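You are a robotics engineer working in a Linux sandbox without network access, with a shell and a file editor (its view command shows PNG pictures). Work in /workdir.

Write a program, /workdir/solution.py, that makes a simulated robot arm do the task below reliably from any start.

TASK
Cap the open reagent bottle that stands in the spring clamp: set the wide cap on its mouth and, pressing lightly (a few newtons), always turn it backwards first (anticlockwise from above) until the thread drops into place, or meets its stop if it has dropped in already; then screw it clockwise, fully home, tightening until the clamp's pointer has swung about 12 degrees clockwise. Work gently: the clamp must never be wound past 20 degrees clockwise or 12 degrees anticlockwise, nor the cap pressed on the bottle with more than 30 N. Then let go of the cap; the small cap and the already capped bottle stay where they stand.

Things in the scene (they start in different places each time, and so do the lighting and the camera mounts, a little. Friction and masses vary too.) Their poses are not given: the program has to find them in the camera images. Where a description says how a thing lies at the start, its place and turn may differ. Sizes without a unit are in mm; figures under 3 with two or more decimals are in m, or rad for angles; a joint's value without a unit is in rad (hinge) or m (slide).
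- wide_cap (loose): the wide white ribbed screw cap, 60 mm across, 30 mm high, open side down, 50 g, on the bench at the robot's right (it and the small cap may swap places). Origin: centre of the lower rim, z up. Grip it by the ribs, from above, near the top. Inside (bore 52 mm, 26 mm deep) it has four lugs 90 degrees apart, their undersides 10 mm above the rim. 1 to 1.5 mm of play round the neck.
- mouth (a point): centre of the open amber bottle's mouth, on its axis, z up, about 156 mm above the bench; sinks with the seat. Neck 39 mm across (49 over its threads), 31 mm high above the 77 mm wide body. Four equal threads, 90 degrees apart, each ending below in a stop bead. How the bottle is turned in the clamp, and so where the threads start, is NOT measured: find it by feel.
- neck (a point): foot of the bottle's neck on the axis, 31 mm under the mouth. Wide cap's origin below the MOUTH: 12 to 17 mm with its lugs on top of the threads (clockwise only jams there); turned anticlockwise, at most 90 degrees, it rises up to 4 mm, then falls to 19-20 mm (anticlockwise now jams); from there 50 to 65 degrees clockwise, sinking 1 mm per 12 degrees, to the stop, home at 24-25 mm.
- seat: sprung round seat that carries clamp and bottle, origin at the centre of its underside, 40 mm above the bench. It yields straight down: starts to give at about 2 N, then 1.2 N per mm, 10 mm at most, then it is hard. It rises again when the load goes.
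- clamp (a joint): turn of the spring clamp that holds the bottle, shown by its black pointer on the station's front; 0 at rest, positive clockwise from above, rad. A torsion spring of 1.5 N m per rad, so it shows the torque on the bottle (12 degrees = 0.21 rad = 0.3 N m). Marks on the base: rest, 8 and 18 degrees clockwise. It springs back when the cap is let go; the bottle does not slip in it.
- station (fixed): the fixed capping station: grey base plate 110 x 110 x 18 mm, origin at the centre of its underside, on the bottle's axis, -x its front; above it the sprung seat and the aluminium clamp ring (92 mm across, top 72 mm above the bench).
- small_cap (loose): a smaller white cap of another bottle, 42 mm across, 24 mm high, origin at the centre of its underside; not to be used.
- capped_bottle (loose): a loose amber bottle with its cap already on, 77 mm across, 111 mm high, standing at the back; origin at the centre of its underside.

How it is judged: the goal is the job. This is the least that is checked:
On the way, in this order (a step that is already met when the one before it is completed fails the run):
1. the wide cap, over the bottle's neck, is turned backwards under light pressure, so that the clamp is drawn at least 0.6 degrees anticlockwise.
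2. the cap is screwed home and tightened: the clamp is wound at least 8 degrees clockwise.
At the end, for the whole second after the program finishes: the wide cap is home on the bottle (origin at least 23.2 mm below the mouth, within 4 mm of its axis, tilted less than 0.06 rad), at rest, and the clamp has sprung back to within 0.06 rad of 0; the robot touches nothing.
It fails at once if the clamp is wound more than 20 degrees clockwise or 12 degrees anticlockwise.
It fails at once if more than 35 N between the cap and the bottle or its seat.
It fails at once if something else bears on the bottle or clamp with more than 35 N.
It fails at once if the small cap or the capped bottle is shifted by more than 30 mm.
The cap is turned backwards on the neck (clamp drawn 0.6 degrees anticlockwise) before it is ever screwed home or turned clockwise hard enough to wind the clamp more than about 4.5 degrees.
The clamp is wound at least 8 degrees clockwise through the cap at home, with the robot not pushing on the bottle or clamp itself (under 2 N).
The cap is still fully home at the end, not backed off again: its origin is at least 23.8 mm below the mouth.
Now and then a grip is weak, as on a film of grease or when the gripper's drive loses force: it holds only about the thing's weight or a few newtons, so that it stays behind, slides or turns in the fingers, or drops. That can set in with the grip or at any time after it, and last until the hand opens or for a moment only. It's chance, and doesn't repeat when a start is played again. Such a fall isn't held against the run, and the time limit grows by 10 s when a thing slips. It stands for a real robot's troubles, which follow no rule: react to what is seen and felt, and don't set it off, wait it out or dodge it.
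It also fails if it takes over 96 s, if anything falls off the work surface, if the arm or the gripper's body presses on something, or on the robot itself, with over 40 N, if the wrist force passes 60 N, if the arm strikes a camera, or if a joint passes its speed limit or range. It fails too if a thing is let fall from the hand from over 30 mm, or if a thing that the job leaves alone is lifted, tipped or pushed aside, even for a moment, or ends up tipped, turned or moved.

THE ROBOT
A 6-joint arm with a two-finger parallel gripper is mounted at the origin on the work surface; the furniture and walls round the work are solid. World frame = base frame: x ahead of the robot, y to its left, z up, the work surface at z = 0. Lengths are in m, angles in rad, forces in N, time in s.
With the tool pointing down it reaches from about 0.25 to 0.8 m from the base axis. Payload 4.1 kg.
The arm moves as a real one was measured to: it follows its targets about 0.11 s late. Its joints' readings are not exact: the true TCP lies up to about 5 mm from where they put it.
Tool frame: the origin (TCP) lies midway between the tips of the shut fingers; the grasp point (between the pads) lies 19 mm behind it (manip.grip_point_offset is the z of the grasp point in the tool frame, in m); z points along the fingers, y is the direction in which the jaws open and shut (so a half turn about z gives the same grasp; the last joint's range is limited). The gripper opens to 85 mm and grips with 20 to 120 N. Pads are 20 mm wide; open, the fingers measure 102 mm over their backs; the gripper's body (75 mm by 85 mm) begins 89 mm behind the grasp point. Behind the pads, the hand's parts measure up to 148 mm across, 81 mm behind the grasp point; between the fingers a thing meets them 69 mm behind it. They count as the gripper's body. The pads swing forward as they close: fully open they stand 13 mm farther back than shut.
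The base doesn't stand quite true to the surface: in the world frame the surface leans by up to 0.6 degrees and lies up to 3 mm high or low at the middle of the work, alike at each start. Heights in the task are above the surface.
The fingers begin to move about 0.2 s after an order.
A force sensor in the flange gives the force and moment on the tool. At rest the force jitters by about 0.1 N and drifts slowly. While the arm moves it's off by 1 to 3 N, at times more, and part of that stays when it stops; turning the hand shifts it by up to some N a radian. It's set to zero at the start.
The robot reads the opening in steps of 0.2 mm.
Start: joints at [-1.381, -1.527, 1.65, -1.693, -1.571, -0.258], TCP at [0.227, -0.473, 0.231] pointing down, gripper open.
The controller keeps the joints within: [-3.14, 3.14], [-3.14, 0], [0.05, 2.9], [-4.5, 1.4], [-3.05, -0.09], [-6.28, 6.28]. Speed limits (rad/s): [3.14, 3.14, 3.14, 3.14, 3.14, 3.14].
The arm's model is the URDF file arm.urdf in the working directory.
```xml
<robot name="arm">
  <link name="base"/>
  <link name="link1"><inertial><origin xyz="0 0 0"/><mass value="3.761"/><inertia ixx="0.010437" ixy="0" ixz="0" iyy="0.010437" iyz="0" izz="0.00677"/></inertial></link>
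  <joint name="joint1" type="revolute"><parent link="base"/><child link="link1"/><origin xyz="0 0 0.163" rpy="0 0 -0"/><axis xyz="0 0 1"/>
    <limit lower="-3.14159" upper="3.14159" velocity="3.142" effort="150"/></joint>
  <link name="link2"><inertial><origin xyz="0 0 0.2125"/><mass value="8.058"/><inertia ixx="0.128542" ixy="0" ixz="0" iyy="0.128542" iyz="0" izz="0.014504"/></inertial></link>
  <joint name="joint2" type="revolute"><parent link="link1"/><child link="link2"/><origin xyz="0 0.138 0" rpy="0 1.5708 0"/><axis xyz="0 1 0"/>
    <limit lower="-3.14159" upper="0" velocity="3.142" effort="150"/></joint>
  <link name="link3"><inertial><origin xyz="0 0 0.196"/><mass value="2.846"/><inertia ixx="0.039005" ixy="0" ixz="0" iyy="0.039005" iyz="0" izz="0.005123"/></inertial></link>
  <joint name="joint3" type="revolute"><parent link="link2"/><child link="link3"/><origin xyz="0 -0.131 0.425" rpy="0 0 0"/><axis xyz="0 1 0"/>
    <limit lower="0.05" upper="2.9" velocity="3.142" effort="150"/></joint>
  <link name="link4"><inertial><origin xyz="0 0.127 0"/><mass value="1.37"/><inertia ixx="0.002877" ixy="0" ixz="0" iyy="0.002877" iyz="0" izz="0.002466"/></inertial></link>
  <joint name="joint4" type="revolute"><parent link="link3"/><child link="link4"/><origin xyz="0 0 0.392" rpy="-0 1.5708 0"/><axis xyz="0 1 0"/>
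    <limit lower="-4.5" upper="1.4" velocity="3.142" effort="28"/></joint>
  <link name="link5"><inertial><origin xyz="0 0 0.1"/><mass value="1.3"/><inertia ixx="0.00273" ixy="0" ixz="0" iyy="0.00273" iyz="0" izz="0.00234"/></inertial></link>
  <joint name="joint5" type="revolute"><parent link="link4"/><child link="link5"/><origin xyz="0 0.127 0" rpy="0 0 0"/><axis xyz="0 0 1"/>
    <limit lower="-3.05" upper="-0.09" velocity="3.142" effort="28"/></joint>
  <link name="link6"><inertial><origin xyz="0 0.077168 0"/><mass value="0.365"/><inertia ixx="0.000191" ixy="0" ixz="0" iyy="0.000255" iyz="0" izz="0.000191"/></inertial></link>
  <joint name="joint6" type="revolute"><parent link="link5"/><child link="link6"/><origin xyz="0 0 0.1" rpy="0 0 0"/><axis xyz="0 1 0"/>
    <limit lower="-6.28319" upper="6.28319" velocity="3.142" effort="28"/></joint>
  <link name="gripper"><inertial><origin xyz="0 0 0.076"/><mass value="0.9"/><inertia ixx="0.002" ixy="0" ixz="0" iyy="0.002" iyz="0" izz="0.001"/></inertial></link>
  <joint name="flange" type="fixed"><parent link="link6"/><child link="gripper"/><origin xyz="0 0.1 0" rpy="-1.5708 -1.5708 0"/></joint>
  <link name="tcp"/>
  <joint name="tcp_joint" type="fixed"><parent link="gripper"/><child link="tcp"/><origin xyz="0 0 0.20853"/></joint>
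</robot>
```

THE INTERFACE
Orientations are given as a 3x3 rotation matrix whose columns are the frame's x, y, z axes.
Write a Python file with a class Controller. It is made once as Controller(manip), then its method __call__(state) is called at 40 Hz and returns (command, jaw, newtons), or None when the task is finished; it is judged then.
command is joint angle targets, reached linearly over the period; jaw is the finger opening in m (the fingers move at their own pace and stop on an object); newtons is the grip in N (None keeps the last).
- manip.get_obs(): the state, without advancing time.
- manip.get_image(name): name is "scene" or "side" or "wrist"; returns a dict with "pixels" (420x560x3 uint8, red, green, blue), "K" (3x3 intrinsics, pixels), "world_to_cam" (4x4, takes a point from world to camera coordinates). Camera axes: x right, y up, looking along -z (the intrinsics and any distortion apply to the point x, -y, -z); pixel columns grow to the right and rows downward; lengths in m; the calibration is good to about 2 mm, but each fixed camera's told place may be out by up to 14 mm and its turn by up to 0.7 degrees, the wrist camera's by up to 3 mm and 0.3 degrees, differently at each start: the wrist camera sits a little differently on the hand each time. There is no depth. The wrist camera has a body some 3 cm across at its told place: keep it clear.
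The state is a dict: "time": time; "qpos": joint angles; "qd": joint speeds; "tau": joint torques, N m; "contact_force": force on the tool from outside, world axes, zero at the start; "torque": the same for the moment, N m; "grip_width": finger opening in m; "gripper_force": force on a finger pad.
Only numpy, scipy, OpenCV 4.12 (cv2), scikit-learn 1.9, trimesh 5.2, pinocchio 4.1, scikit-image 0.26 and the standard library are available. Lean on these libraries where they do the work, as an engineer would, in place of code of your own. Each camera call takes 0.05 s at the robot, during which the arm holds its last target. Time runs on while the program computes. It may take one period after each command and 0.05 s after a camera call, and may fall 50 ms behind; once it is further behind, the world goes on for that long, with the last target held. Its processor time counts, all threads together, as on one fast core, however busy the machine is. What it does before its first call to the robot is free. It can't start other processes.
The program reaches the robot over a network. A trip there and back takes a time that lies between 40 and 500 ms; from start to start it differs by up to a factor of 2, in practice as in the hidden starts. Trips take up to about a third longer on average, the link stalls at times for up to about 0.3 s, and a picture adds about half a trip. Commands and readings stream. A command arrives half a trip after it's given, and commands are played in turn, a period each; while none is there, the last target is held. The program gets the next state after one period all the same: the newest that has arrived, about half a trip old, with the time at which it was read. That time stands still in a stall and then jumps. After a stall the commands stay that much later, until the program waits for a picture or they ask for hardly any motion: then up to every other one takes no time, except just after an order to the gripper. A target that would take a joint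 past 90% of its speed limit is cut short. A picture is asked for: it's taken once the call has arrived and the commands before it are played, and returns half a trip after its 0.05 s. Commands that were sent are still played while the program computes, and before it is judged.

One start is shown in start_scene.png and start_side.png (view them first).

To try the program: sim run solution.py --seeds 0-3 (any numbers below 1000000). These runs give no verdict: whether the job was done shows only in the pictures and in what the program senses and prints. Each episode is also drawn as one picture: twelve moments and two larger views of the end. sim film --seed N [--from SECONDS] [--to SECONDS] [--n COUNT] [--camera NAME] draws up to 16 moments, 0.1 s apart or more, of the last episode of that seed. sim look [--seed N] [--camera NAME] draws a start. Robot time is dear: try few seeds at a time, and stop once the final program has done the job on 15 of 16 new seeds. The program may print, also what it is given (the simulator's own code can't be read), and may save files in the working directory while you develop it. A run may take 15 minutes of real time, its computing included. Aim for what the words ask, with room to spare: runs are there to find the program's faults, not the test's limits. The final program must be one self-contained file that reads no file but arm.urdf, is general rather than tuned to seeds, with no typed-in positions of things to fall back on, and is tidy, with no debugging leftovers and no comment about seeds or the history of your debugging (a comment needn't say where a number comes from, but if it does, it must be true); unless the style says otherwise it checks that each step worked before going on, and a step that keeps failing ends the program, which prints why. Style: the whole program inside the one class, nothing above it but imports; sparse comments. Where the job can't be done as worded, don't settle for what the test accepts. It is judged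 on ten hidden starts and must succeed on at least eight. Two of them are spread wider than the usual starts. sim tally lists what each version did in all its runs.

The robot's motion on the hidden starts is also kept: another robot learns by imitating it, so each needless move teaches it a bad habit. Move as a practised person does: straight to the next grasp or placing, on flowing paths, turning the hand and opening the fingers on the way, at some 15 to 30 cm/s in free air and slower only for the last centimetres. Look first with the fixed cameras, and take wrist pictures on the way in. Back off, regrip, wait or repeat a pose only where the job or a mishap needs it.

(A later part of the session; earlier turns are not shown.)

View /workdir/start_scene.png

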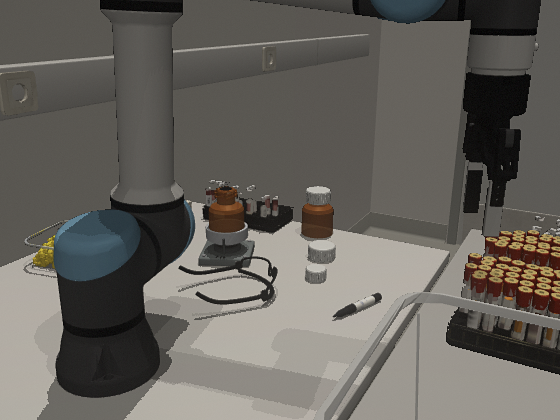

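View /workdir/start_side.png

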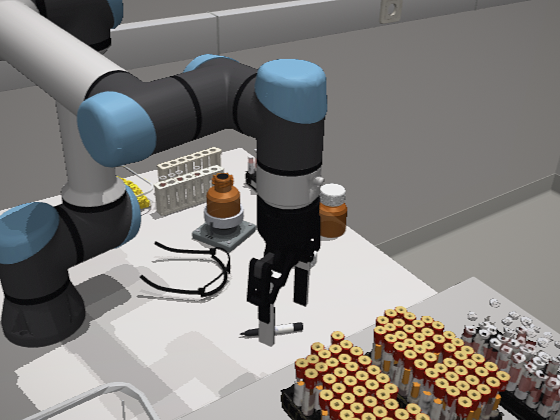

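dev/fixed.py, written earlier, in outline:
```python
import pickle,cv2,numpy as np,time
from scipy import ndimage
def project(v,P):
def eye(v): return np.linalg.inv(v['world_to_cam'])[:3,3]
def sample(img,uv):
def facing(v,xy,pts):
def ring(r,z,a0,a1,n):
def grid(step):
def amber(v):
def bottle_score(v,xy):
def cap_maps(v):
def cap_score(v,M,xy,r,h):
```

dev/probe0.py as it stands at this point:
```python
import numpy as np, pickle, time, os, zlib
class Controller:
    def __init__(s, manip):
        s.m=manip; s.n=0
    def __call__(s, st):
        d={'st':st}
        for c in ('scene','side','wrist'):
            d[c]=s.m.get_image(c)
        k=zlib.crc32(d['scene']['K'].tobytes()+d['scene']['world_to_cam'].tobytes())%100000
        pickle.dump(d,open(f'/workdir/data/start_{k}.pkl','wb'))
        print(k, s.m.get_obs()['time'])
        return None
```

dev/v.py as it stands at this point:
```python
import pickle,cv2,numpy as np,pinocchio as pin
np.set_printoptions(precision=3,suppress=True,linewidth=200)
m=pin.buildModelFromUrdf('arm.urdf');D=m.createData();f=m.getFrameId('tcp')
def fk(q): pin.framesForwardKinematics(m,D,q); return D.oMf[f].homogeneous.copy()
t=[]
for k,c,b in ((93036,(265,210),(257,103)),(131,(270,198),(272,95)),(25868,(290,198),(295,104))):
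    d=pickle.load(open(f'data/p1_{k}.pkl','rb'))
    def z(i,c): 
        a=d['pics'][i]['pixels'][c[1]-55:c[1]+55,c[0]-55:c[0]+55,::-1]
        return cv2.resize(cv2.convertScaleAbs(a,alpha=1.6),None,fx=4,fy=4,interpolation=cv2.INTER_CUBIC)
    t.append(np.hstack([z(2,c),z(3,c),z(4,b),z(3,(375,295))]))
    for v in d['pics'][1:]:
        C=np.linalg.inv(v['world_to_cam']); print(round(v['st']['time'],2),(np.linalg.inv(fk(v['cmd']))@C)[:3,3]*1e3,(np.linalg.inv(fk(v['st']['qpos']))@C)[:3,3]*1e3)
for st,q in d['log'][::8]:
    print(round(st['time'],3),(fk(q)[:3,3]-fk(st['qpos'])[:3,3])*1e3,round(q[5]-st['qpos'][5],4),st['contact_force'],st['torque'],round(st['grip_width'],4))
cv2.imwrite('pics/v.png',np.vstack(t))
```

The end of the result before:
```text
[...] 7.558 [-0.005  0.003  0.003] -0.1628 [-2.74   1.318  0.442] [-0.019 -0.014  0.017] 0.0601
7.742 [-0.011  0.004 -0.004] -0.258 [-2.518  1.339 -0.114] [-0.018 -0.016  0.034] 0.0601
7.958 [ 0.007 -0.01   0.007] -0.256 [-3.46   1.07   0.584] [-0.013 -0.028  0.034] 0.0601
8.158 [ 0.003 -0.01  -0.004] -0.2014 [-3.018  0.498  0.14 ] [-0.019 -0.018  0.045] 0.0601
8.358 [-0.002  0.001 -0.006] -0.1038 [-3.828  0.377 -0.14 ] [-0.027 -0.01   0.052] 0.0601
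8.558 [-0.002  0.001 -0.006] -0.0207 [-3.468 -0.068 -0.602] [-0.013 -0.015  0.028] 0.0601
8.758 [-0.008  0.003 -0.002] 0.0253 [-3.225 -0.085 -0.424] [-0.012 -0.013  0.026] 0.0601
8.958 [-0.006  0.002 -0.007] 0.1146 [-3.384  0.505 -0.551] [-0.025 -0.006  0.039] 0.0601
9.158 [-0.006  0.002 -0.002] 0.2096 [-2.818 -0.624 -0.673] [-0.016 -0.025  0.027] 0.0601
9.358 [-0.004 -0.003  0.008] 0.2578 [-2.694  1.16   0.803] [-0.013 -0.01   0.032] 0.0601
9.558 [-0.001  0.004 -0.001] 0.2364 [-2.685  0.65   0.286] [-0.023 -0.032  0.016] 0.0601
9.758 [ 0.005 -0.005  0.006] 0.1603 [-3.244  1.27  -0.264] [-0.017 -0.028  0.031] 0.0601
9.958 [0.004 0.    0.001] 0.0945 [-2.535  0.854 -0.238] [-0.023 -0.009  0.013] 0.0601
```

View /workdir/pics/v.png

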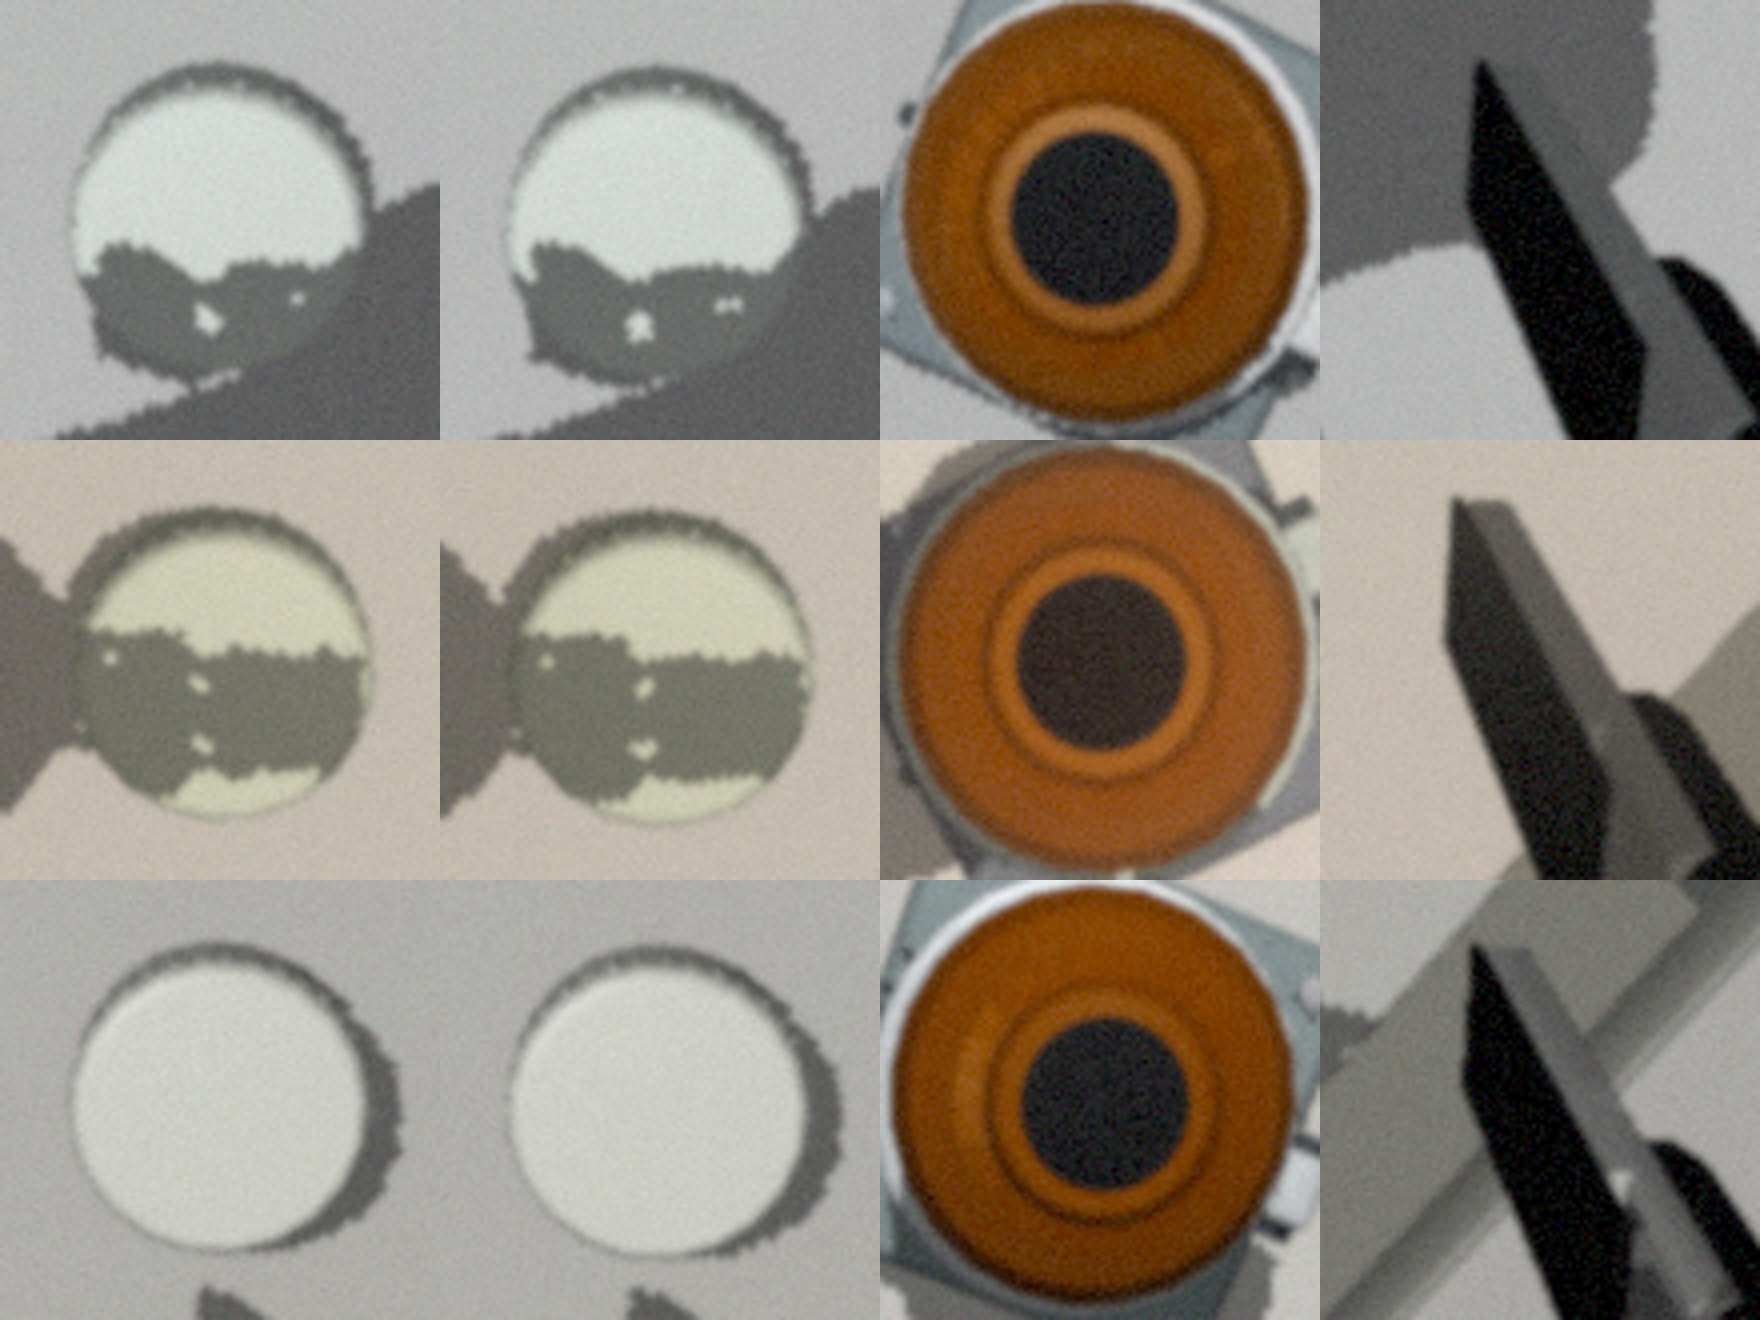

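```bash
cd /workdir; cat > dev/wr.py <<'E'
from fixed import *
import pinocchio as pin
from scipy.optimize import least_squares
np.set_printoptions(precision=2,suppress=True,linewidth=200)
m=pin.buildModelFromUrdf('arm.urdf');D=m.createData();f=m.getFrameId('tcp')
def fk(q): pin.framesForwardKinematics(m,D,q); return D.oMf[f].homogeneous.copy()
d=pickle.load(open('data/p1_93036.pkl','rb'));v=d['pics'][3]
MOUNT=v['world_to_cam']@fk(v['cmd'])
def edges(v,img,P,N,reach,signed=True):
    uv=project(v,P); n=project(v,P+1e-4*N[0])-uv
    n=np.c_[n[:,1],-n[:,0]]; n/=np.linalg.norm(n,axis=1,keepdims=True)
    n*=np.sign((n*(project(v,P+1e-4*N[1])-uv)).sum(1))[:,None]
    s=np.arange(-reach-1,reach+1.01,.25)
    g=ndimage.gaussian_filter1d(sample(img,uv[:,None]+s[:,None]*n[:,None]),2,axis=1,order=1)[:,4:-4]*4
    i=g.argmax(1)
    return uv+s[4:-4][i,None]*n,n,g.max(1)
def pads(w=.011,gap=.0427,tip=-.013):
    P=[];T=[];O=[]
    for sy in(-1,1):
        for x in np.linspace(-.7,.7,8)*w: P.append([x,sy*gap,tip]);T.append([1,0,0]);O.append([0,0,1])
        for sx in (-1,1):
            for z in np.linspace(-.004,-.03,10): P.append([sx*w,sy*gap,tip+z]);T.append([0,0,1]);O.append([sx,0,0])
    return np.array(P),np.array([T,O],float)
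if __name__=='__main__':
  L=[];t=[]
  for k in ids:
    v=pickle.load(open(f'data/start_{k}.pkl','rb'))['wrist']; v=dict(v,world_to_cam=MOUNT)
    img=cv2.GaussianBlur(np.log(v['pixels'].mean(2,dtype=np.float32)+25),(0,0),.7)
    x=np.array([0,0,0,.011,-.013])
    P,N=pads()
    g=np.mgrid[-.004:.0041:.0005,-.004:.0041:.0005,0:1].reshape(3,-1).T
    sc=sample(img,project(v,g[:,None]+P+.0006*N[1])).mean(1)-sample(img,project(v,g[:,None]+P-.0006*N[1])).mean(1)
    x[:3]=g[sc.argmax()]
    for reach in (3,2,1.5):
        P,N=pads(x[3],tip=x[4]);e,n,g=edges(v,img,P+x[:3],N,reach)
        r=least_squares(lambda x:np.r_[((project(v,pads(x[3],tip=x[4])[0]+x[:3])-e)*n).sum(1),(x[4]+.013)*1e4],x,loss='soft_l1',f_scale=.3,x_scale=.001);x=r.x
    print(k,x*1e3,np.median(abs(r.fun)).round(2))
    im=cv2.resize(v['pixels'][...,::-1],None,fx=3,fy=3)
    for p in e: cv2.circle(im,tuple(((p+.5)*3).astype(int)),1,(0,0,255),-1)
    t.append(im[720:1140,380:1280])
  cv2.imwrite('pics/v.png',np.vstack([np.hstack(t[i:i+2]) for i in (0,2,4)]))
E
python dev/wr.py
```

View /workdir/pics/v.png

```text
93036 [ -0.61   1.76  -3.72  10.21 -13.  ] 0.24
131 [ -0.24  -1.08  -3.21  10.3  -13.  ] 0.25
25868 [ -1.09   1.41  -2.5   10.35 -13.  ] 0.22
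6201 [  1.17   0.97  -4.2   10.19 -13.  ] 0.06
33516 [  1.57   1.    -0.04  10.51 -13.  ] 0.19
40032 [  3.12   1.65  -1.53  10.27 -13.  ] 0.2
13410 [  0.96   1.81  -5.01  10.32 -13.  ] 0.19
6241 [  0.92   0.25  -3.48  10.31 -13.  ] 0.21
59890 [  0.36  -0.05  -3.55  10.18 -13.  ] 0.23
59932 [  1.1    2.14  -2.49  10.71 -13.  ] 0.05
51944 [ -0.82  -0.93  -1.37  10.3  -13.  ] 0.22
98606 [ -1.28   1.92  -1.94  10.18 -13.  ] 0.23
```

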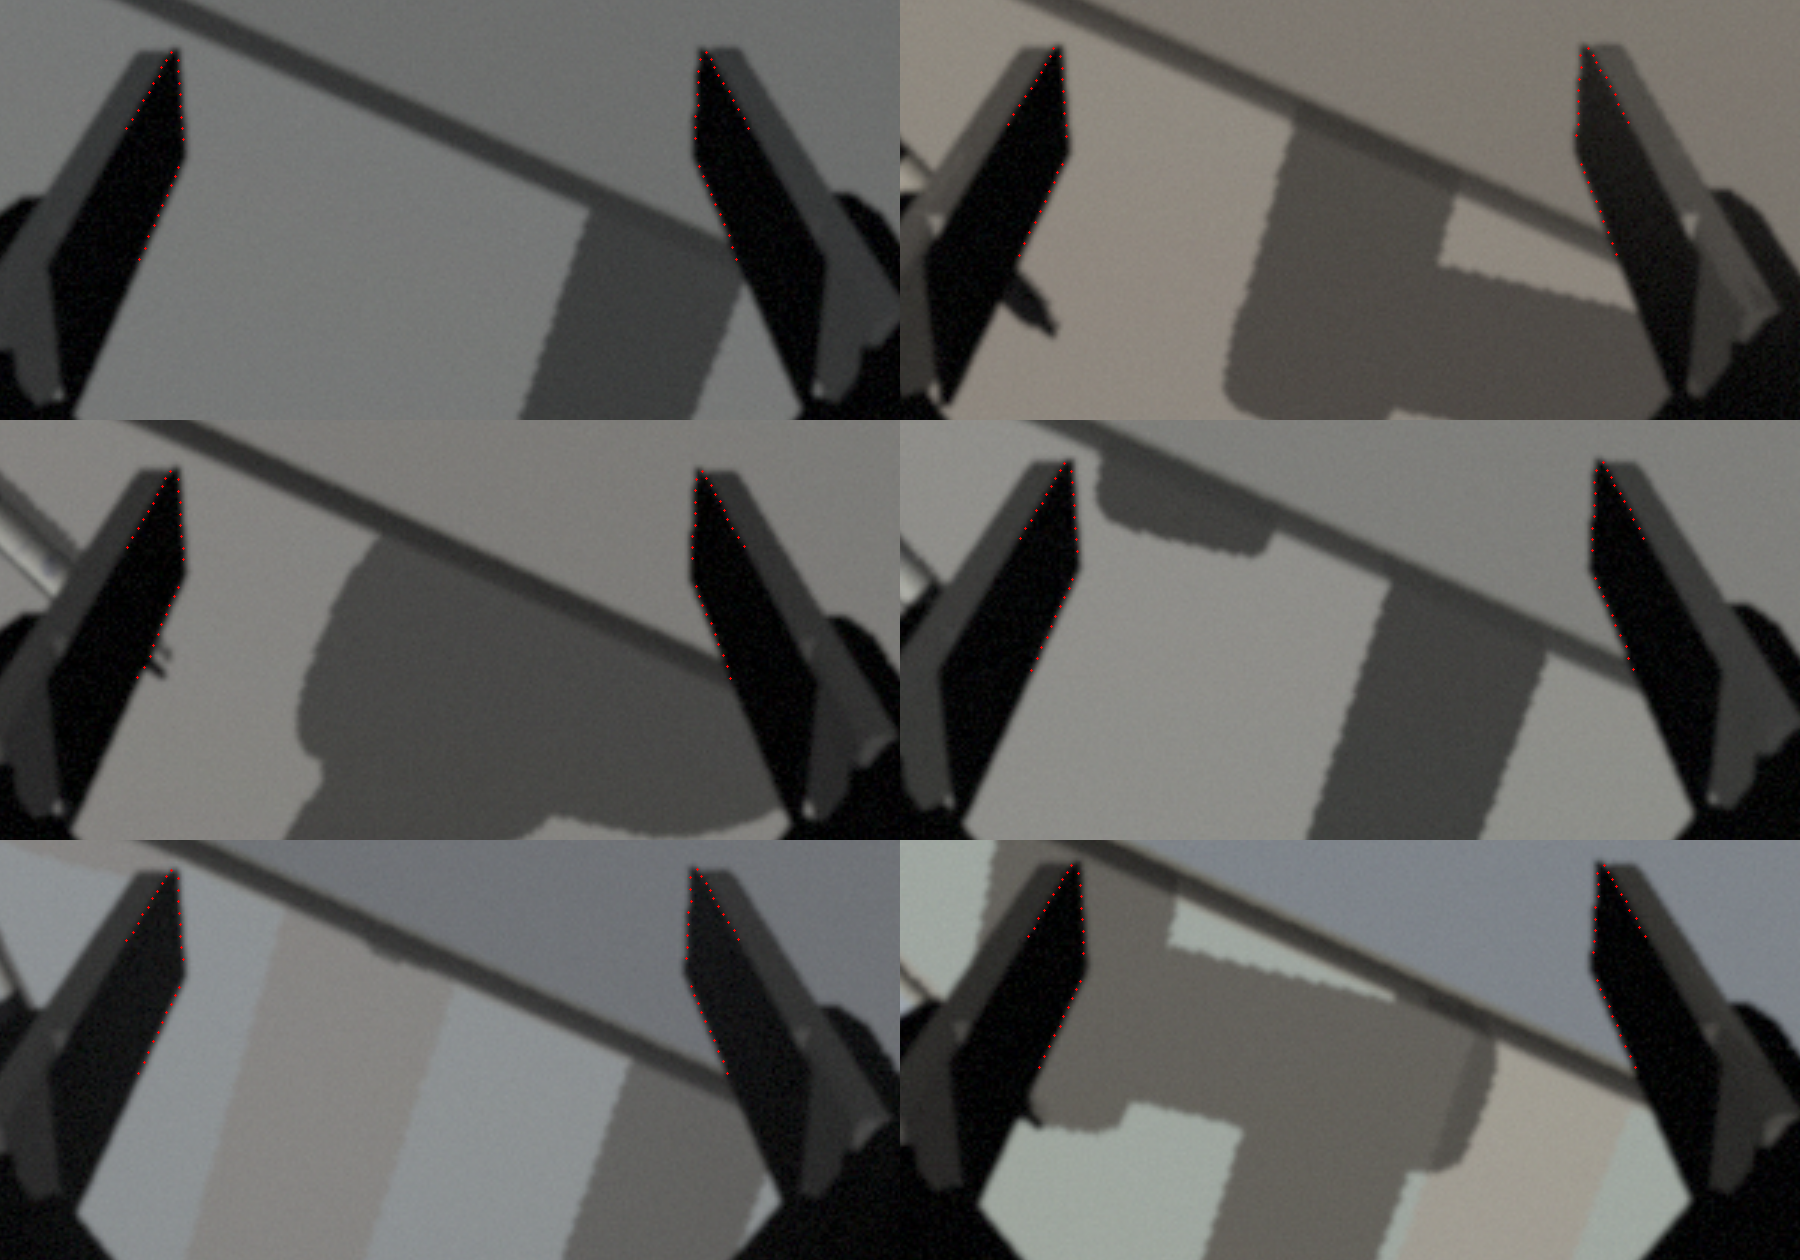

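```bash
cd /workdir; cat > dev/wr2.py <<'E'
from wr import *
def padfit(v,free=False):
    v=dict(v,world_to_cam=MOUNT)
    img=cv2.GaussianBlur(v['pixels'].mean(2,dtype=np.float32),(0,0),.6)
    x=np.array([0,0,0,0,0,0,.011]);c=eye(v)
    P,N=pads()
    g=np.mgrid[-.004:.0041:.0005,-.004:.0041:.0005,-.003:.0031:.003].reshape(3,-1).T
    sc=sample(img,project(v,g[:,None]+P+.0006*N[1])).mean(1)-sample(img,project(v,g[:,None]+P-.0006*N[1])).mean(1)
    x[:3]=g[sc.argmax()]
    mod=lambda x:pads(x[6])[0]@pin.exp3(x[3:6]).T+x[:3]
    for reach in (2,1.5,1.5):
        e,n,g=edges(v,img,mod(x),N,reach)
        r=least_squares(lambda x:np.r_[((project(v,mod(x))-e)*n).sum(1),x[3:6]*60,(x[6]-.011)*(0 if free else 1e5)],x,loss='soft_l1',f_scale=.3,x_scale=.001);x=r.x
    return x,np.median(abs(r.fun[:-4]))
if __name__=='__main__':
  X=[]
  for k in ids:
    x,r=padfit(pickle.load(open(f'data/start_{k}.pkl','rb'))['wrist'],True);X.append(x);print(k,x*1e3,r.round(2))
  print(np.mean(X,0)*1e3,np.std(X,0)*1e3)
  for k in ids[:3]:
    for v in pickle.load(open(f'data/p1_{k}.pkl','rb'))['pics'][1:6]: x,r=padfit(v,True);print(k,x*1e3,r.round(2))
E
python dev/wr2.py
```

```text
93036 [-0.75  1.7  -2.63  1.7   2.05 -2.1  10.65] 0.13
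131 [-0.45 -1.11 -2.05  4.27 -2.73  2.96 10.71] 0.03
25868 [-1.19  1.48 -1.39 -2.21  3.33  2.55 10.77] 0.16
6201 [ 1.03  0.94 -3.07  1.64  0.74  0.34 10.67] 0.04
33516 [ 1.33  0.95  0.8   0.71 -2.59 -2.18 10.84] 0.06
40032 [ 2.94  1.69 -0.41  0.07  0.25  2.9  10.67] 0.01
13410 [ 0.82  1.76 -3.85  1.39  0.17 -1.06 10.75] 0.06
6241 [ 0.74  0.2  -2.47  0.76  0.95 -0.42 10.72] 0.23
59890 [ 0.07  0.05 -2.49 -1.66 -2.62  4.   10.67] 0.06
59932 [ 1.    2.17 -1.93 -3.38  1.29 -1.89 10.9 ] 0.03
51944 [-0.86 -1.02 -0.24  3.48  1.56  0.65 10.69] 0.22
98606 [-1.4   2.01 -0.85 -3.27  3.76  2.16 10.68] 0.05
[ 0.27  0.9  -1.71  0.29  0.51  0.66 10.73] [1.21 1.09 1.28 2.38 2.1  2.12 0.07]
93036 [-0.74  1.66 -2.57  4.05  0.42 -0.67 10.68] 0.04
93036 [-1.08  1.63 -1.35  4.8   2.43  0.05 10.73] 0.04
93036 [-1.2   1.63 -1.45  5.41 -0.29  1.57 10.85] 0.04
93036 [-1.19  1.65 -1.44  4.01  0.7  -1.27 10.81] 0.1
93036 [-1.22  1.7  -1.38  3.85 -0.74  0.24 10.78] 0.22
131 [-0.4  -1.15 -2.05  5.07 -1.94  2.9  10.74] 0.21
131 [-0.86 -1.18 -0.92  4.85 -1.32  3.11 10.83] 0.21
131 [-0.82 -1.19 -0.92  5.57 -1.96  3.76 10.85] 0.2
131 [-0.85 -1.16 -0.66  7.69 -2.61  8.12 10.89] 0.2
131 [-1.   -1.19 -0.79  8.33 -6.51  6.98 10.9 ] 0.2
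25868 [-1.29  1.47 -1.42 -2.69  1.23  2.2  10.73] 0.18
25868 [-1.76  1.41 -0.37 -4.22 -3.09 -0.56 10.8 ] 0.19
25868 [-1.7   1.43 -0.3  -4.12 -0.26  1.34 10.79] 0.03
25868 [-1.67  1.48 -0.16 -2.32  2.17  4.1  10.75] 0.04
25868 [-1.68  1.47 -0.24 -2.62  0.68  2.9  10.78] 0.04
```

```bash
cd /workdir; cat > solution.py <<'E'
import cv2
import numpy as np
import pinocchio as pin
from scipy import ndimage
from scipy.optimize import least_squares


class Controller:
    """Caps the bottle in the spring clamp. Hand poses are (x, y, z, yaw) of the TCP, tool down."""

    DT = 0.025
    OPEN, GRIP = 0.085, 45.0
    CAP_R, CAP_H = 0.030, 0.030
    SMALL_R, SMALL_H = 0.021, 0.024
    MOUTH_Z, BORE_R, BODY_R = 0.156, 0.0145, 0.0385
    GRASP_Z = 0.006  # TCP above the cap's rim
    SEAT_PRELOAD, SEAT_RATE = 2.0, 1200.0
    CLAMP_RATE = 1.5
    LEAD = 0.001 / np.radians(12)  # thread travel per radian
    PRESS = 4.5
    BACK_TORQUE, TIGHT_TORQUE = 0.14, 1.5 * np.radians(12)

    class Failure(Exception):
        pass

    def __init__(self, manip):
        self.manip = manip
        self.model = pin.buildModelFromUrdf("arm.urdf")
        self.data = self.model.createData()
        self.tcp = self.model.getFrameId("tcp")
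        self.jaw = self.OPEN
        self.mount = self.mount_error = None
        self.wrench, self.bias = np.zeros(6), np.zeros(6)
        self.steps = self.job()

    def __call__(self, state):
        self.state = state
        self.wrench += 0.4 * (np.r_[state["contact_force"], state["torque"]] - self.wrench)
        try:
            next(self.steps)
        except StopIteration:
            return None
        except self.Failure as why:
            print("Stopped:", why)
            return None
        self.q = self.ik(self.goal)
        return self.q, self.jaw, self.GRIP

    # Kinematics and motion

    def fk(self, q):
        pin.framesForwardKinematics(self.model, self.data, np.asarray(q, float))
        return self.data.oMf[self.tcp].homogeneous.copy()

    def ik(self, pose):
        q, turn = self.q.copy(), self.hand_axes(pose[3])
        for _ in range(3):
            now = self.fk(q)
            miss = np.r_[pose[:3] - now[:3, 3], pin.log3(turn @ now[:3, :3].T)]
            jac = pin.computeFrameJacobian(self.model, self.data, q, self.tcp, pin.LOCAL_WORLD_ALIGNED)
            q += np.linalg.solve(jac, miss)
        return q

    @staticmethod
    def hand_axes(yaw):
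        return pin.rpy.rpyToMatrix(np.pi, 0.0, yaw)

    @staticmethod
    def wrap(angle):
        return (angle + np.pi) % (2 * np.pi) - np.pi

    def pose(self):
        now = self.fk(self.state["qpos"])
        yaw = self.goal[3] + self.wrap(np.arctan2(now[1, 0], now[0, 0]) - self.goal[3])
        return np.r_[now[:3, 3], yaw]

    def load(self):
        return self.wrench - self.bias

    def wait(self, seconds):
        for _ in range(round(seconds / self.DT)):
            yield

    def move(self, target, via=(), speed=0.28, end_speed=0.0):
        """Follow the Bezier curve with control points `via`, turning the hand on the way."""
        start, target = self.goal.copy(), np.asarray(target, float)
        u = np.linspace(0, 1, 200)[:, None]
        curve = [start[:3], *map(np.asarray, via), target[:3]]
        while len(curve) > 1:
            curve = [(1 - u) * a + u * b for a, b in zip(curve, curve[1:])]
        along = np.r_[0, np.cumsum(np.linalg.norm(np.diff(curve[0], axis=0), axis=1) + 1e-9)]
        length, turn = along[-1], target[3] - start[3]
        seconds = max(1.35 * length / speed, 2.6 * np.sqrt(length), 0.75 * abs(turn), 0.3)
        t = np.linspace(0, 1, int(seconds / self.DT) + 1)[1:]
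        rate = np.sin(np.pi / 2 * np.minimum(np.minimum(t, 1 - t) / 0.27, 1)) ** 2
        rate = np.where(t > 0.5, np.maximum(rate, end_speed * seconds * 0.73 / length), rate)
        for share in np.cumsum(rate) / rate.sum():
            place = [np.interp(share * length, along, c) for c in curve[0].T]
            self.goal = np.r_[place, start[3] + share * turn]
            yield

    # Image tools

    @staticmethod
    def project(view, points):
        t, k = view["world_to_cam"], view["K"]
        c = points @ t[:3, :3].T + t[:3, 3]
        return np.stack([k[0, 2] - k[0, 0] * c[..., 0] / c[..., 2],
                         k[1, 2] + k[1, 1] * c[..., 1] / c[..., 2]], -1)

    @staticmethod
    def eye(view):
        return np.linalg.inv(view["world_to_cam"])[:3, 3]

    def ray(self, view, pixel):
        x, y, _ = np.linalg.solve(view["K"], [*pixel, 1.0])
        d = view["world_to_cam"][:3, :3].T @ [x, -y, -1.0]
        return d / np.linalg.norm(d)

    @staticmethod
    def sample(image, uv):
        return cv2.remap(image, uv.astype(np.float32), None, cv2.INTER_LINEAR, borderMode=cv2.BORDER_REPLICATE)

    @staticmethod
    def arc(radius, z, first, last, count):
        a = np.radians(np.linspace(first, last, count))
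        return np.c_[radius * np.cos(a), radius * np.sin(a), np.full(count, z)]

    @staticmethod
    def amber(view):
        hue, sat, val = cv2.split(cv2.cvtColor(view["pixels"], cv2.COLOR_RGB2HSV))
        return (hue >= 6) & (hue <= 20) & (sat > 110) & (val > 25)

    @staticmethod
    def peaks(places, score, count, apart):
        score, found = score.copy(), []
        for _ in range(count):
            i = score.argmax()
            found.append((score[i], places[i]))
            score[np.linalg.norm(places - places[i], axis=1) < apart] = -np.inf
        return found

    def normals(self, view, points, along, outward):
        uv = self.project(view, points)
        n = (self.project(view, points + 1e-4 * along) - uv)[:, ::-1] * [1, -1]
        n *= np.sign(np.sum(n * (self.project(view, points + 1e-4 * outward) - uv), 1))[:, None]
        return uv, n / np.linalg.norm(n, axis=1, keepdims=True)

    def fit_edges(self, view, image, outline, shift, prior, spread, reaches=(3.0, 2.0, 1.5)):
        """Shift an outline (points, tangents, outward directions, signs) onto the image's edges.

        A sign says whether the image gets brighter (1) or darker (-1) outwards, or either (0).
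        Returns the shift and the share of the outline that lies on an edge.
        """
        points, along, outward, sign = outline
        rows = np.arange(len(points))
        for reach in reaches:
            uv, n = self.normals(view, points + shift, along, outward)
            s = np.arange(-reach - 1, reach + 1.01, 0.25)
            profile = self.sample(image, uv[:, None] + s[:, None] * n[:, None])
            slope = 4 * ndimage.gaussian_filter1d(profile, 2, axis=1, order=1)
            slope = np.where(sign[:, None] == 0, np.abs(slope), sign[:, None] * slope)
            i = slope[:, 4:-4].argmax(1) + 4
            a, b, c = slope[rows, i - 1], slope[rows, i], slope[rows, i + 1]
            weight = np.clip(b / 2.5, 0, 1) * (b >= np.maximum(a, c))
            fine = np.clip(0.5 * (c - a) / np.maximum(2 * b - a - c, 1e-6), -0.5, 0.5)
            edge = uv + (s[i] + 0.25 * fine)[:, None] * n

            def miss(x):
                return np.sum((self.project(view, points + x) - edge) * n, 1)

            shift = least_squares(lambda x: np.r_[weight * miss(x), 0.3 * (x - prior) / spread], shift,
                                  loss="soft_l1", f_scale=0.3, x_scale=1e-3, max_nfev=12).x
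        return shift, np.mean((np.abs(miss(shift)) < 0.8) & (weight > 0.4))

    # Fixed cameras

    def bench_grid(self):
        xy = np.mgrid[0.2:0.85:0.005, -0.45:0.4:0.005].reshape(2, -1).T
        reach = np.linalg.norm(xy, axis=1)
        return xy[(reach > 0.25) & (reach < 0.85)]

    def probe(self, view, image, xy, *arcs):
        """Mean of the image over a pattern of points stood at each xy, its x axis towards the camera."""
        pattern = np.vstack(arcs)
        d = self.eye(view)[:2] - xy
        d /= np.linalg.norm(d, axis=1, keepdims=True)
        x = xy[:, :1] + d[:, :1] * pattern[:, 0] - d[:, 1:] * pattern[:, 1]
        y = xy[:, 1:] + d[:, 1:] * pattern[:, 0] + d[:, :1] * pattern[:, 1]
        points = np.stack([x, y, np.broadcast_to(pattern[:, 2], x.shape)], -1)
        return self.sample(image, self.project(view, points)).mean(1)

    def spot_bottle(self, views):
        """Rough mouth of the open bottle: an amber body and neck above a grey ring."""
        arc, grid, seen = self.arc, self.bench_grid(), []
        for view in views:
            mask = cv2.GaussianBlur(self.amber(view).astype(np.float32), (0, 0), 1.0)
            body = self.probe(view, mask, grid, *[arc(self.BODY_R, z, -70, 70, 4) for z in (0.08, 0.11)])
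            xy, body = grid[body > 0.25], body[body > 0.25]
            if len(xy):
                neck = self.probe(view, mask, xy, *[arc(0.02, z, -60, 60, 3) for z in (0.132, 0.142, 0.152)])
                ring = self.probe(view, mask, xy, arc(0.046, 0.064, -50, 50, 5))
                beside = self.probe(view, mask, xy, arc(0.046, 0.095, -90, 90, 2), arc(0.046, 0.11, -90, 90, 2),
                                    arc(0.033, 0.152, -90, 90, 2), arc(0.028, 0.16, 130, 230, 3))
                seen += [(s, p, view) for s, p in self.peaks(xy, body + neck - ring - beside, 2, 0.08) if s > 0.8]
        groups = [[a] for a in seen if a[0] > 1.45]
        groups += [[a, b] for i, a in enumerate(seen) for b in seen[:i]
                   if a[2] is not b[2] and np.linalg.norm(a[1] - b[1]) < 0.085]
        if not groups:
            return None
        lhs, rhs = np.diag([0.0, 0.0, 10.0]), np.array([0.0, 0.0, 10.0 * self.MOUTH_Z])
        for score, xy, view in max(groups, key=lambda g: sum(a[0] - 0.7 for a in g) + 3 * max(a[0] for a in g)):
            point = np.r_[xy, self.MOUTH_Z]
            d = point - self.eye(view)
            across = (score - 0.7) ** 2 * (np.eye(3) - np.outer(d, d) / (d @ d))
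            lhs, rhs = lhs + across, rhs + across @ point
        return np.linalg.solve(lhs, rhs)

    def spot_caps(self, view):
        """Rough places of the wide cap, best first: a smooth pale top over a ribbed side."""
        arc, r, h = self.arc, self.CAP_R, self.CAP_H
        log = np.log(view["pixels"].astype(np.float32) + 10)
        light = log.mean(2)
        ribs = np.minimum(np.abs(cv2.Sobel(light, -1, 2, 0, ksize=1)) / 0.12, 1)
        edge = np.minimum(np.hypot(cv2.Sobel(log, -1, 1, 0), cv2.Sobel(log, -1, 0, 1)).max(2) / 0.32, 1)
        tint = np.clip((np.ptp(log, axis=2) - 0.35) / 0.2, 0, 1)
        maps = np.dstack([ribs, edge, tint, light]).astype(np.float32)

        def score(xy):
            side = self.probe(view, maps, xy, arc(r, h / 4, -70, 70, 7), arc(r, 0.65 * h, -70, 70, 7)).T
            top = self.probe(view, maps, xy, arc(0.3 * r, h, 0, 240, 3), arc(0.6 * r, h, 0, 315, 8)).T
            lines = [self.probe(view, edge, xy, a) for a in (
                arc(r, h, 100, 260, 7), arc(r, h, -70, 70, 7), arc(r, 0, -80, 80, 7), arc(r, h / 2, -90, 90, 2))]
            out = self.probe(view, maps, xy, arc(r + 0.012, h + 0.003, 110, 250, 3), arc(r + 0.008, -0.006, -70, 70, 5),
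                             arc(r + 0.007, 0.3 * h, -90, 90, 2), arc(r + 0.007, 0.7 * h, -90, 90, 2)).T
            lit = np.clip((top[3] - side[3]) / 0.15, -1, 1)
            dim = np.clip((out[3] - top[3] - 0.15) / 0.3, 0, 1) + np.clip((top[3] - side[3] - 0.9) / 0.3, 0, 1)
            return (0.7 * side[0] + 0.6 * np.mean(lines, 0) + 0.4 * np.min(lines, 0) - top[1] - out[0]
                    - 2 * (side[2] + top[2] + out[2]) + 0.3 * lit - dim)

        grid = self.bench_grid()
        grid = grid[self.probe(view, edge, grid, arc(r, 0, -70, 70, 4), arc(r, h, -70, 70, 4)) > 0.45]
        near = np.mgrid[-0.006:0.0061:0.0015, -0.006:0.0061:0.0015].reshape(2, -1).T
        found = [self.peaks(xy + near, score(xy + near), 1, 0)[0] for _, xy in self.peaks(grid, score(grid), 6, 0.05)]
        return sorted(found, key=lambda f: -f[0])

    # Wrist camera

    def wrist_view(self):
        """A wrist picture with its pose corrected by where the open finger pads appear in it."""
        view = self.manip.get_image("wrist")
        view["grey"] = cv2.GaussianBlur(view["pixels"].mean(2, dtype=np.float32), (0, 0), 0.6)
        if self.mount is None:
            self.mount = view["world_to_cam"] @ self.fk(self.state["qpos"])
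            self.mount_error = self.fit_pads(dict(view, world_to_cam=self.mount))
        view["hand"] = np.linalg.inv(view["world_to_cam"]) @ self.mount
        view["world_to_cam"] = self.mount @ pin.SE3(np.eye(3), self.mount_error).homogeneous @ np.linalg.inv(view["hand"])
        return view

    def fit_pads(self, view):
        half, gap, tip = 0.01073, self.state["grip_width"] / 2 + 0.0003, -0.013
        rows = []
        for y in (-gap, gap):
            rows += [([x, y, tip], [1, 0, 0], [0, 0, 1]) for x in np.linspace(-0.7, 0.7, 10) * half]
            rows += [([s * half, y, tip - z], [0, 0, 1], [s, 0, 0]) for s in (-1, 1) for z in np.linspace(0.004, 0.033, 14)]
        points, along, outward = np.array(rows, float).transpose(1, 0, 2)
        shifts = np.mgrid[-0.004:0.0041:0.0005, -0.004:0.0041:0.0005, -0.003:0.0031:0.003].reshape(3, -1).T
        outer, inner = (self.sample(view["grey"], self.project(view, shifts[:, None] + points + d * outward)).mean(1)
                        for d in (0.0006, -0.0006))
        shift, share = self.fit_edges(view, view["grey"], (points, along, outward, np.ones(len(points))),
                                      shifts[np.argmax(outer - inner)], np.zeros(3), 0.002, (2.0, 1.5))
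        return shift if share > 0.6 else np.zeros(3)

    def circles(self, heading, *arcs):
        """Outline made of level arcs (radius, z, first, last, count, sign), angles from `heading`."""
        points = np.vstack([self.arc(r, z, heading + a, heading + b, n) for r, z, a, b, n, _ in arcs])
        outward = points * [1, 1, 0] / np.linalg.norm(points[:, :2], axis=1, keepdims=True)
        return points, np.cross([0, 0, 1], outward), outward, np.concatenate([np.full(a[4], a[5]) for a in arcs])

    def cap_outline(self, view, rim, held=False):
        d = self.eye(view) - rim
        heading, r, h = np.degrees(np.arctan2(d[1], d[0])), self.CAP_R, self.CAP_H
        far = 125 if held else 80
        return self.circles(heading, (r, 0.0, -60, 60, 30, 0), (r - 0.0012, h - 0.0005, -60, 60, 20, -1),
                            (r - 0.0005, h - 0.001, far, 360 - far, 30 if held else 50, 0))

    def find_cap(self, view, guess, span, held=False):
        """Centre of the wide cap's rim, searched within `span` (x, y, z) of a guess, and its edge share."""
        grey = view["grey"]
        slope = np.dstack([cv2.Sobel(grey, -1, 1, 0), cv2.Sobel(grey, -1, 0, 1)]) / 8

        def search(centre, span, step):
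            points, along, outward, sign = self.cap_outline(view, centre, held)
            axes = [np.arange(-(s // d), s // d + 1) * d for s, d in zip(span, step)]
            shifts = centre + np.stack(np.meshgrid(*axes), -1).reshape(-1, 3)
            keep = slice(None, None, 1 + 2 * (len(shifts) > 2500))
            _, n = self.normals(view, points + centre, along, outward)
            g = self.sample(slope, self.project(view, shifts[:, None] + points[keep]))
            across = np.sum(g * n[keep], 2)
            strength = np.where(sign[keep] == 0, np.abs(across), sign[keep] * across)
            strength -= np.abs(np.sum(g * n[keep, ::-1] * [1, -1], 2))
            return shifts, np.clip(strength / 3, 0, 1).mean(1)

        shifts, score = search(guess, span, (0.0015, 0.0015, 0.008))
        fits = []
        for _, start in self.peaks(shifts, score, 3, 0.004):
            shifts, score = search(start, (0.002, 0.002, 0.0061), (0.0006, 0.0006, 0.002))
            fits.append((score.max(), shifts[score.argmax()]))
        start = max(fits, key=lambda f: f[0])[1]
        return self.fit_edges(view, grey, self.cap_outline(view, start, held), start, np.r_[start[:2], guess[2]],
                              np.array([0.01, 0.01, 0.004]), (2.0, 1.5))

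    def find_mouth(self, view, guess):
        """The mouth shows as a dark disc enclosed by amber. Returns its centre, or None."""
        amber, eye = ndimage.binary_closing(self.amber(view), iterations=2), self.eye(view)
        holes, count = ndimage.label(ndimage.binary_fill_holes(amber) & ~amber)
        area = np.bincount(holes.ravel())[1:]
        expected = np.pi * (view["K"][0, 0] * self.BORE_R / (eye[2] - guess[2])) ** 2
        if not count or not np.any((area > 0.5 * expected) & (area < 1.8 * expected)):
            return None
        row, col = ndimage.center_of_mass(holes == 1 + np.abs(np.log(area / expected)).argmin())
        d = self.ray(view, (col, row))
        start = eye + d * (guess[2] - eye[2]) / d[2]
        pixels = view["pixels"].astype(np.float32)
        warmth = cv2.GaussianBlur(pixels[..., 0] - pixels[..., 2], (0, 0), 0.6)
        centre, share = self.fit_edges(view, warmth, self.circles(0, (self.BORE_R, 0.0, 0, 356, 90, 1)),
                                       start, start, 0.01)
        return centre if share > 0.7 else None
E
cat > dev/off.py <<'E'
import sys,pickle,time,numpy as np,cv2
sys.path.insert(0,'/workdir')
from solution import Controller
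Controller.job=getattr(Controller,'job',lambda s:None)
np.set_printoptions(precision=2,suppress=True,linewidth=200)
ids=[93036,131,25868,6201,33516,40032,13410,6241,59890,59932,51944,98606]
class M:
    def get_image(s,n): return dict(s.v)
def make(st,w):
    m=M();c=Controller(m);c.state=st;m.v=w;c.wrist_view();return c
def view(c,v): c.manip.v={k:v[k] for k in('pixels','K','world_to_cam')}; return c.wrist_view()
def draw(c,v,P,half=60,f=4):
    im=cv2.resize(cv2.convertScaleAbs(v['pixels'][...,::-1],alpha=1.5),None,fx=f,fy=f,interpolation=cv2.INTER_CUBIC)
    uv=c.project(v,P)
    for p in uv: cv2.circle(im,tuple(((p+.5)*f).astype(int)),1,(0,0,255),-1)
    m=((uv.max(0)+uv.min(0))/2*f); return cv2.getRectSubPix(im,(2*half*f,2*half*f),tuple(map(float,m.round())))
if __name__=='__main__':
  for k in ids:
    d=pickle.load(open(f'data/start_{k}.pkl','rb'));t=time.process_time()
    c=make(d['st'],d['wrist']);b=c.spot_bottle([d['scene'],d['side']]);cs=c.spot_caps(d['scene'])
    print(k,c.mount_error*1e3,b*1e3,*[f'{s:.2f} {p*1e3}' for s,p in cs[:3]],round(time.process_time()-t,2))
  T=[]
  for k in ids[:3]:
    d=pickle.load(open(f'data/start_{k}.pkl','rb'));c=make(d['st'],d['wrist']);P=pickle.load(open(f'data/p1_{k}.pkl','rb'))['pics']
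    row=[]
    for i in(2,3):
        v=view(c,P[i]);t=time.process_time();p,s=c.find_cap(v,np.r_[v['hand'][:2,3],0],(.06,.06,0));print('cap',p*1e3,s,time.process_time()-t)
        row.append(draw(c,v,c.cap_outline(v,p)[0]+p))
    for i in(4,5,6):
        v=view(c,P[i]);t=time.process_time();p=c.find_mouth(v,np.r_[0,0,.156]);print('mouth',p*1e3,time.process_time()-t)
    row.append(draw(c,v,c.arc(c.BORE_R,0,0,360,40)+p));T.append(np.hstack(row))
  cv2.imwrite('pics/v.png',np.vstack(T))
E
OMP_NUM_THREADS=1 python dev/off.py
```

View /workdir/pics/v.png

```text
93036 [-1.37  1.77 -1.48] [413.57  38.52 156.66] 1.42 [ 433.5 -106.5] 0.79 [ 313.5 -350. ] 0.74 [ 481.5 -350. ] 0.29
131 [-0.98 -1.1  -0.89] [431.42  66.1  155.65] 1.54 [ 521.5 -190. ] 0.84 [255.   -3.5] 0.82 [374. -58.] 0.31
25868 [-1.86  1.38 -0.04] [426.12 125.37 155.53] 1.56 [ 591.5 -262. ] 0.94 [415.  -21.5] 0.81 [479.5 -50.5] 0.31
6201 [ 0.41  0.97 -1.82] [499.45 130.95 154.98] 1.59 [ 433.5 -105. ] 0.85 [260.  45.] 0.76 [ 363.5 -288. ] 0.3
33516 [0.83 1.01 1.93] [499.37 108.71 155.38] 1.63 [ 438.5 -145. ] 0.92 [266.5  57. ] 0.86 [486.5 191.5] 0.27
40032 [2.35 1.63 0.81] [472.75  30.72 156.18] 1.75 [481.5 -91.5] 0.94 [435.  111.5] 0.92 [276.5  40. ] 0.3
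13410 [ 0.23  1.81 -2.65] [463.4   46.34 156.15] 1.71 [ 540. -232.] 1.06 [437.  118.5] 0.90 [286.5  66.5] 0.23
6241 [ 0.13  0.2  -1.24] [485.16 116.05 156.13] 1.32 [ 585.5 -133. ] 0.94 [253.5  38. ] 0.90 [ 430.  -280.5] 0.23
59890 [-0.44 -0.06 -1.08] [455.69 177.9  155.96] 1.65 [ 510. -253.] 0.95 [280.  30.] 0.77 [ 313. -250.] 0.22
59932 [ 0.47  2.16 -0.68] [441.26 -53.74 156.2 ] 1.49 [ 656.5 -205. ] 0.86 [453.5 140. ] 0.84 [294.   76.5] 0.24
51944 [-1.48 -0.97  0.97] [470.66  64.87 156.93] 1.67 [ 573.5 -140. ] 1.00 [454.5 156.5] 0.88 [278.5  73.5] 0.28
98606 [-2.09  1.91  0.48] [446.26  80.81 155.5 ] 1.52 [ 538.5 -298. ] 0.99 [347.  -78.5] 0.97 [ 565. -345.] 0.34
cap [ 425.85 -101.58  -13.35] 0.65 0.08644933600000027
cap [ 426.61 -100.62   -6.27] 0.47 0.06471931300000033
mouth [420.23  48.42 125.19] 0.03319202299999979
mouth [420.27  48.39 125.25] 0.032323679000000105
mouth [420.35  48.34 125.33] 0.03057238700000031
cap [ 523.68 -187.16   -5.86] 0.61 0.04966534600000028
cap [ 523.61 -187.21   -5.51] 0.7 0.06448626300000004
mouth [430.29  71.54 127.47] 0.03293281799999992
mouth [430.39  71.39 127.62] 0.033410210999999634
mouth [430.44  71.4  127.39] 0.038939170999999995
cap [ 602.24 -272.26  -13.96] 0.8 0.07394671499999994
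cap [ 602.29 -272.24  -13.49] 0.86 0.06863919400000018
mouth [419.71 104.87 126.9 ] 0.03778239299999964
mouth [420.01 104.54 126.82] 0.035946269000000086
mouth [420.15 104.58 127.06] 0.036256243999999604
```

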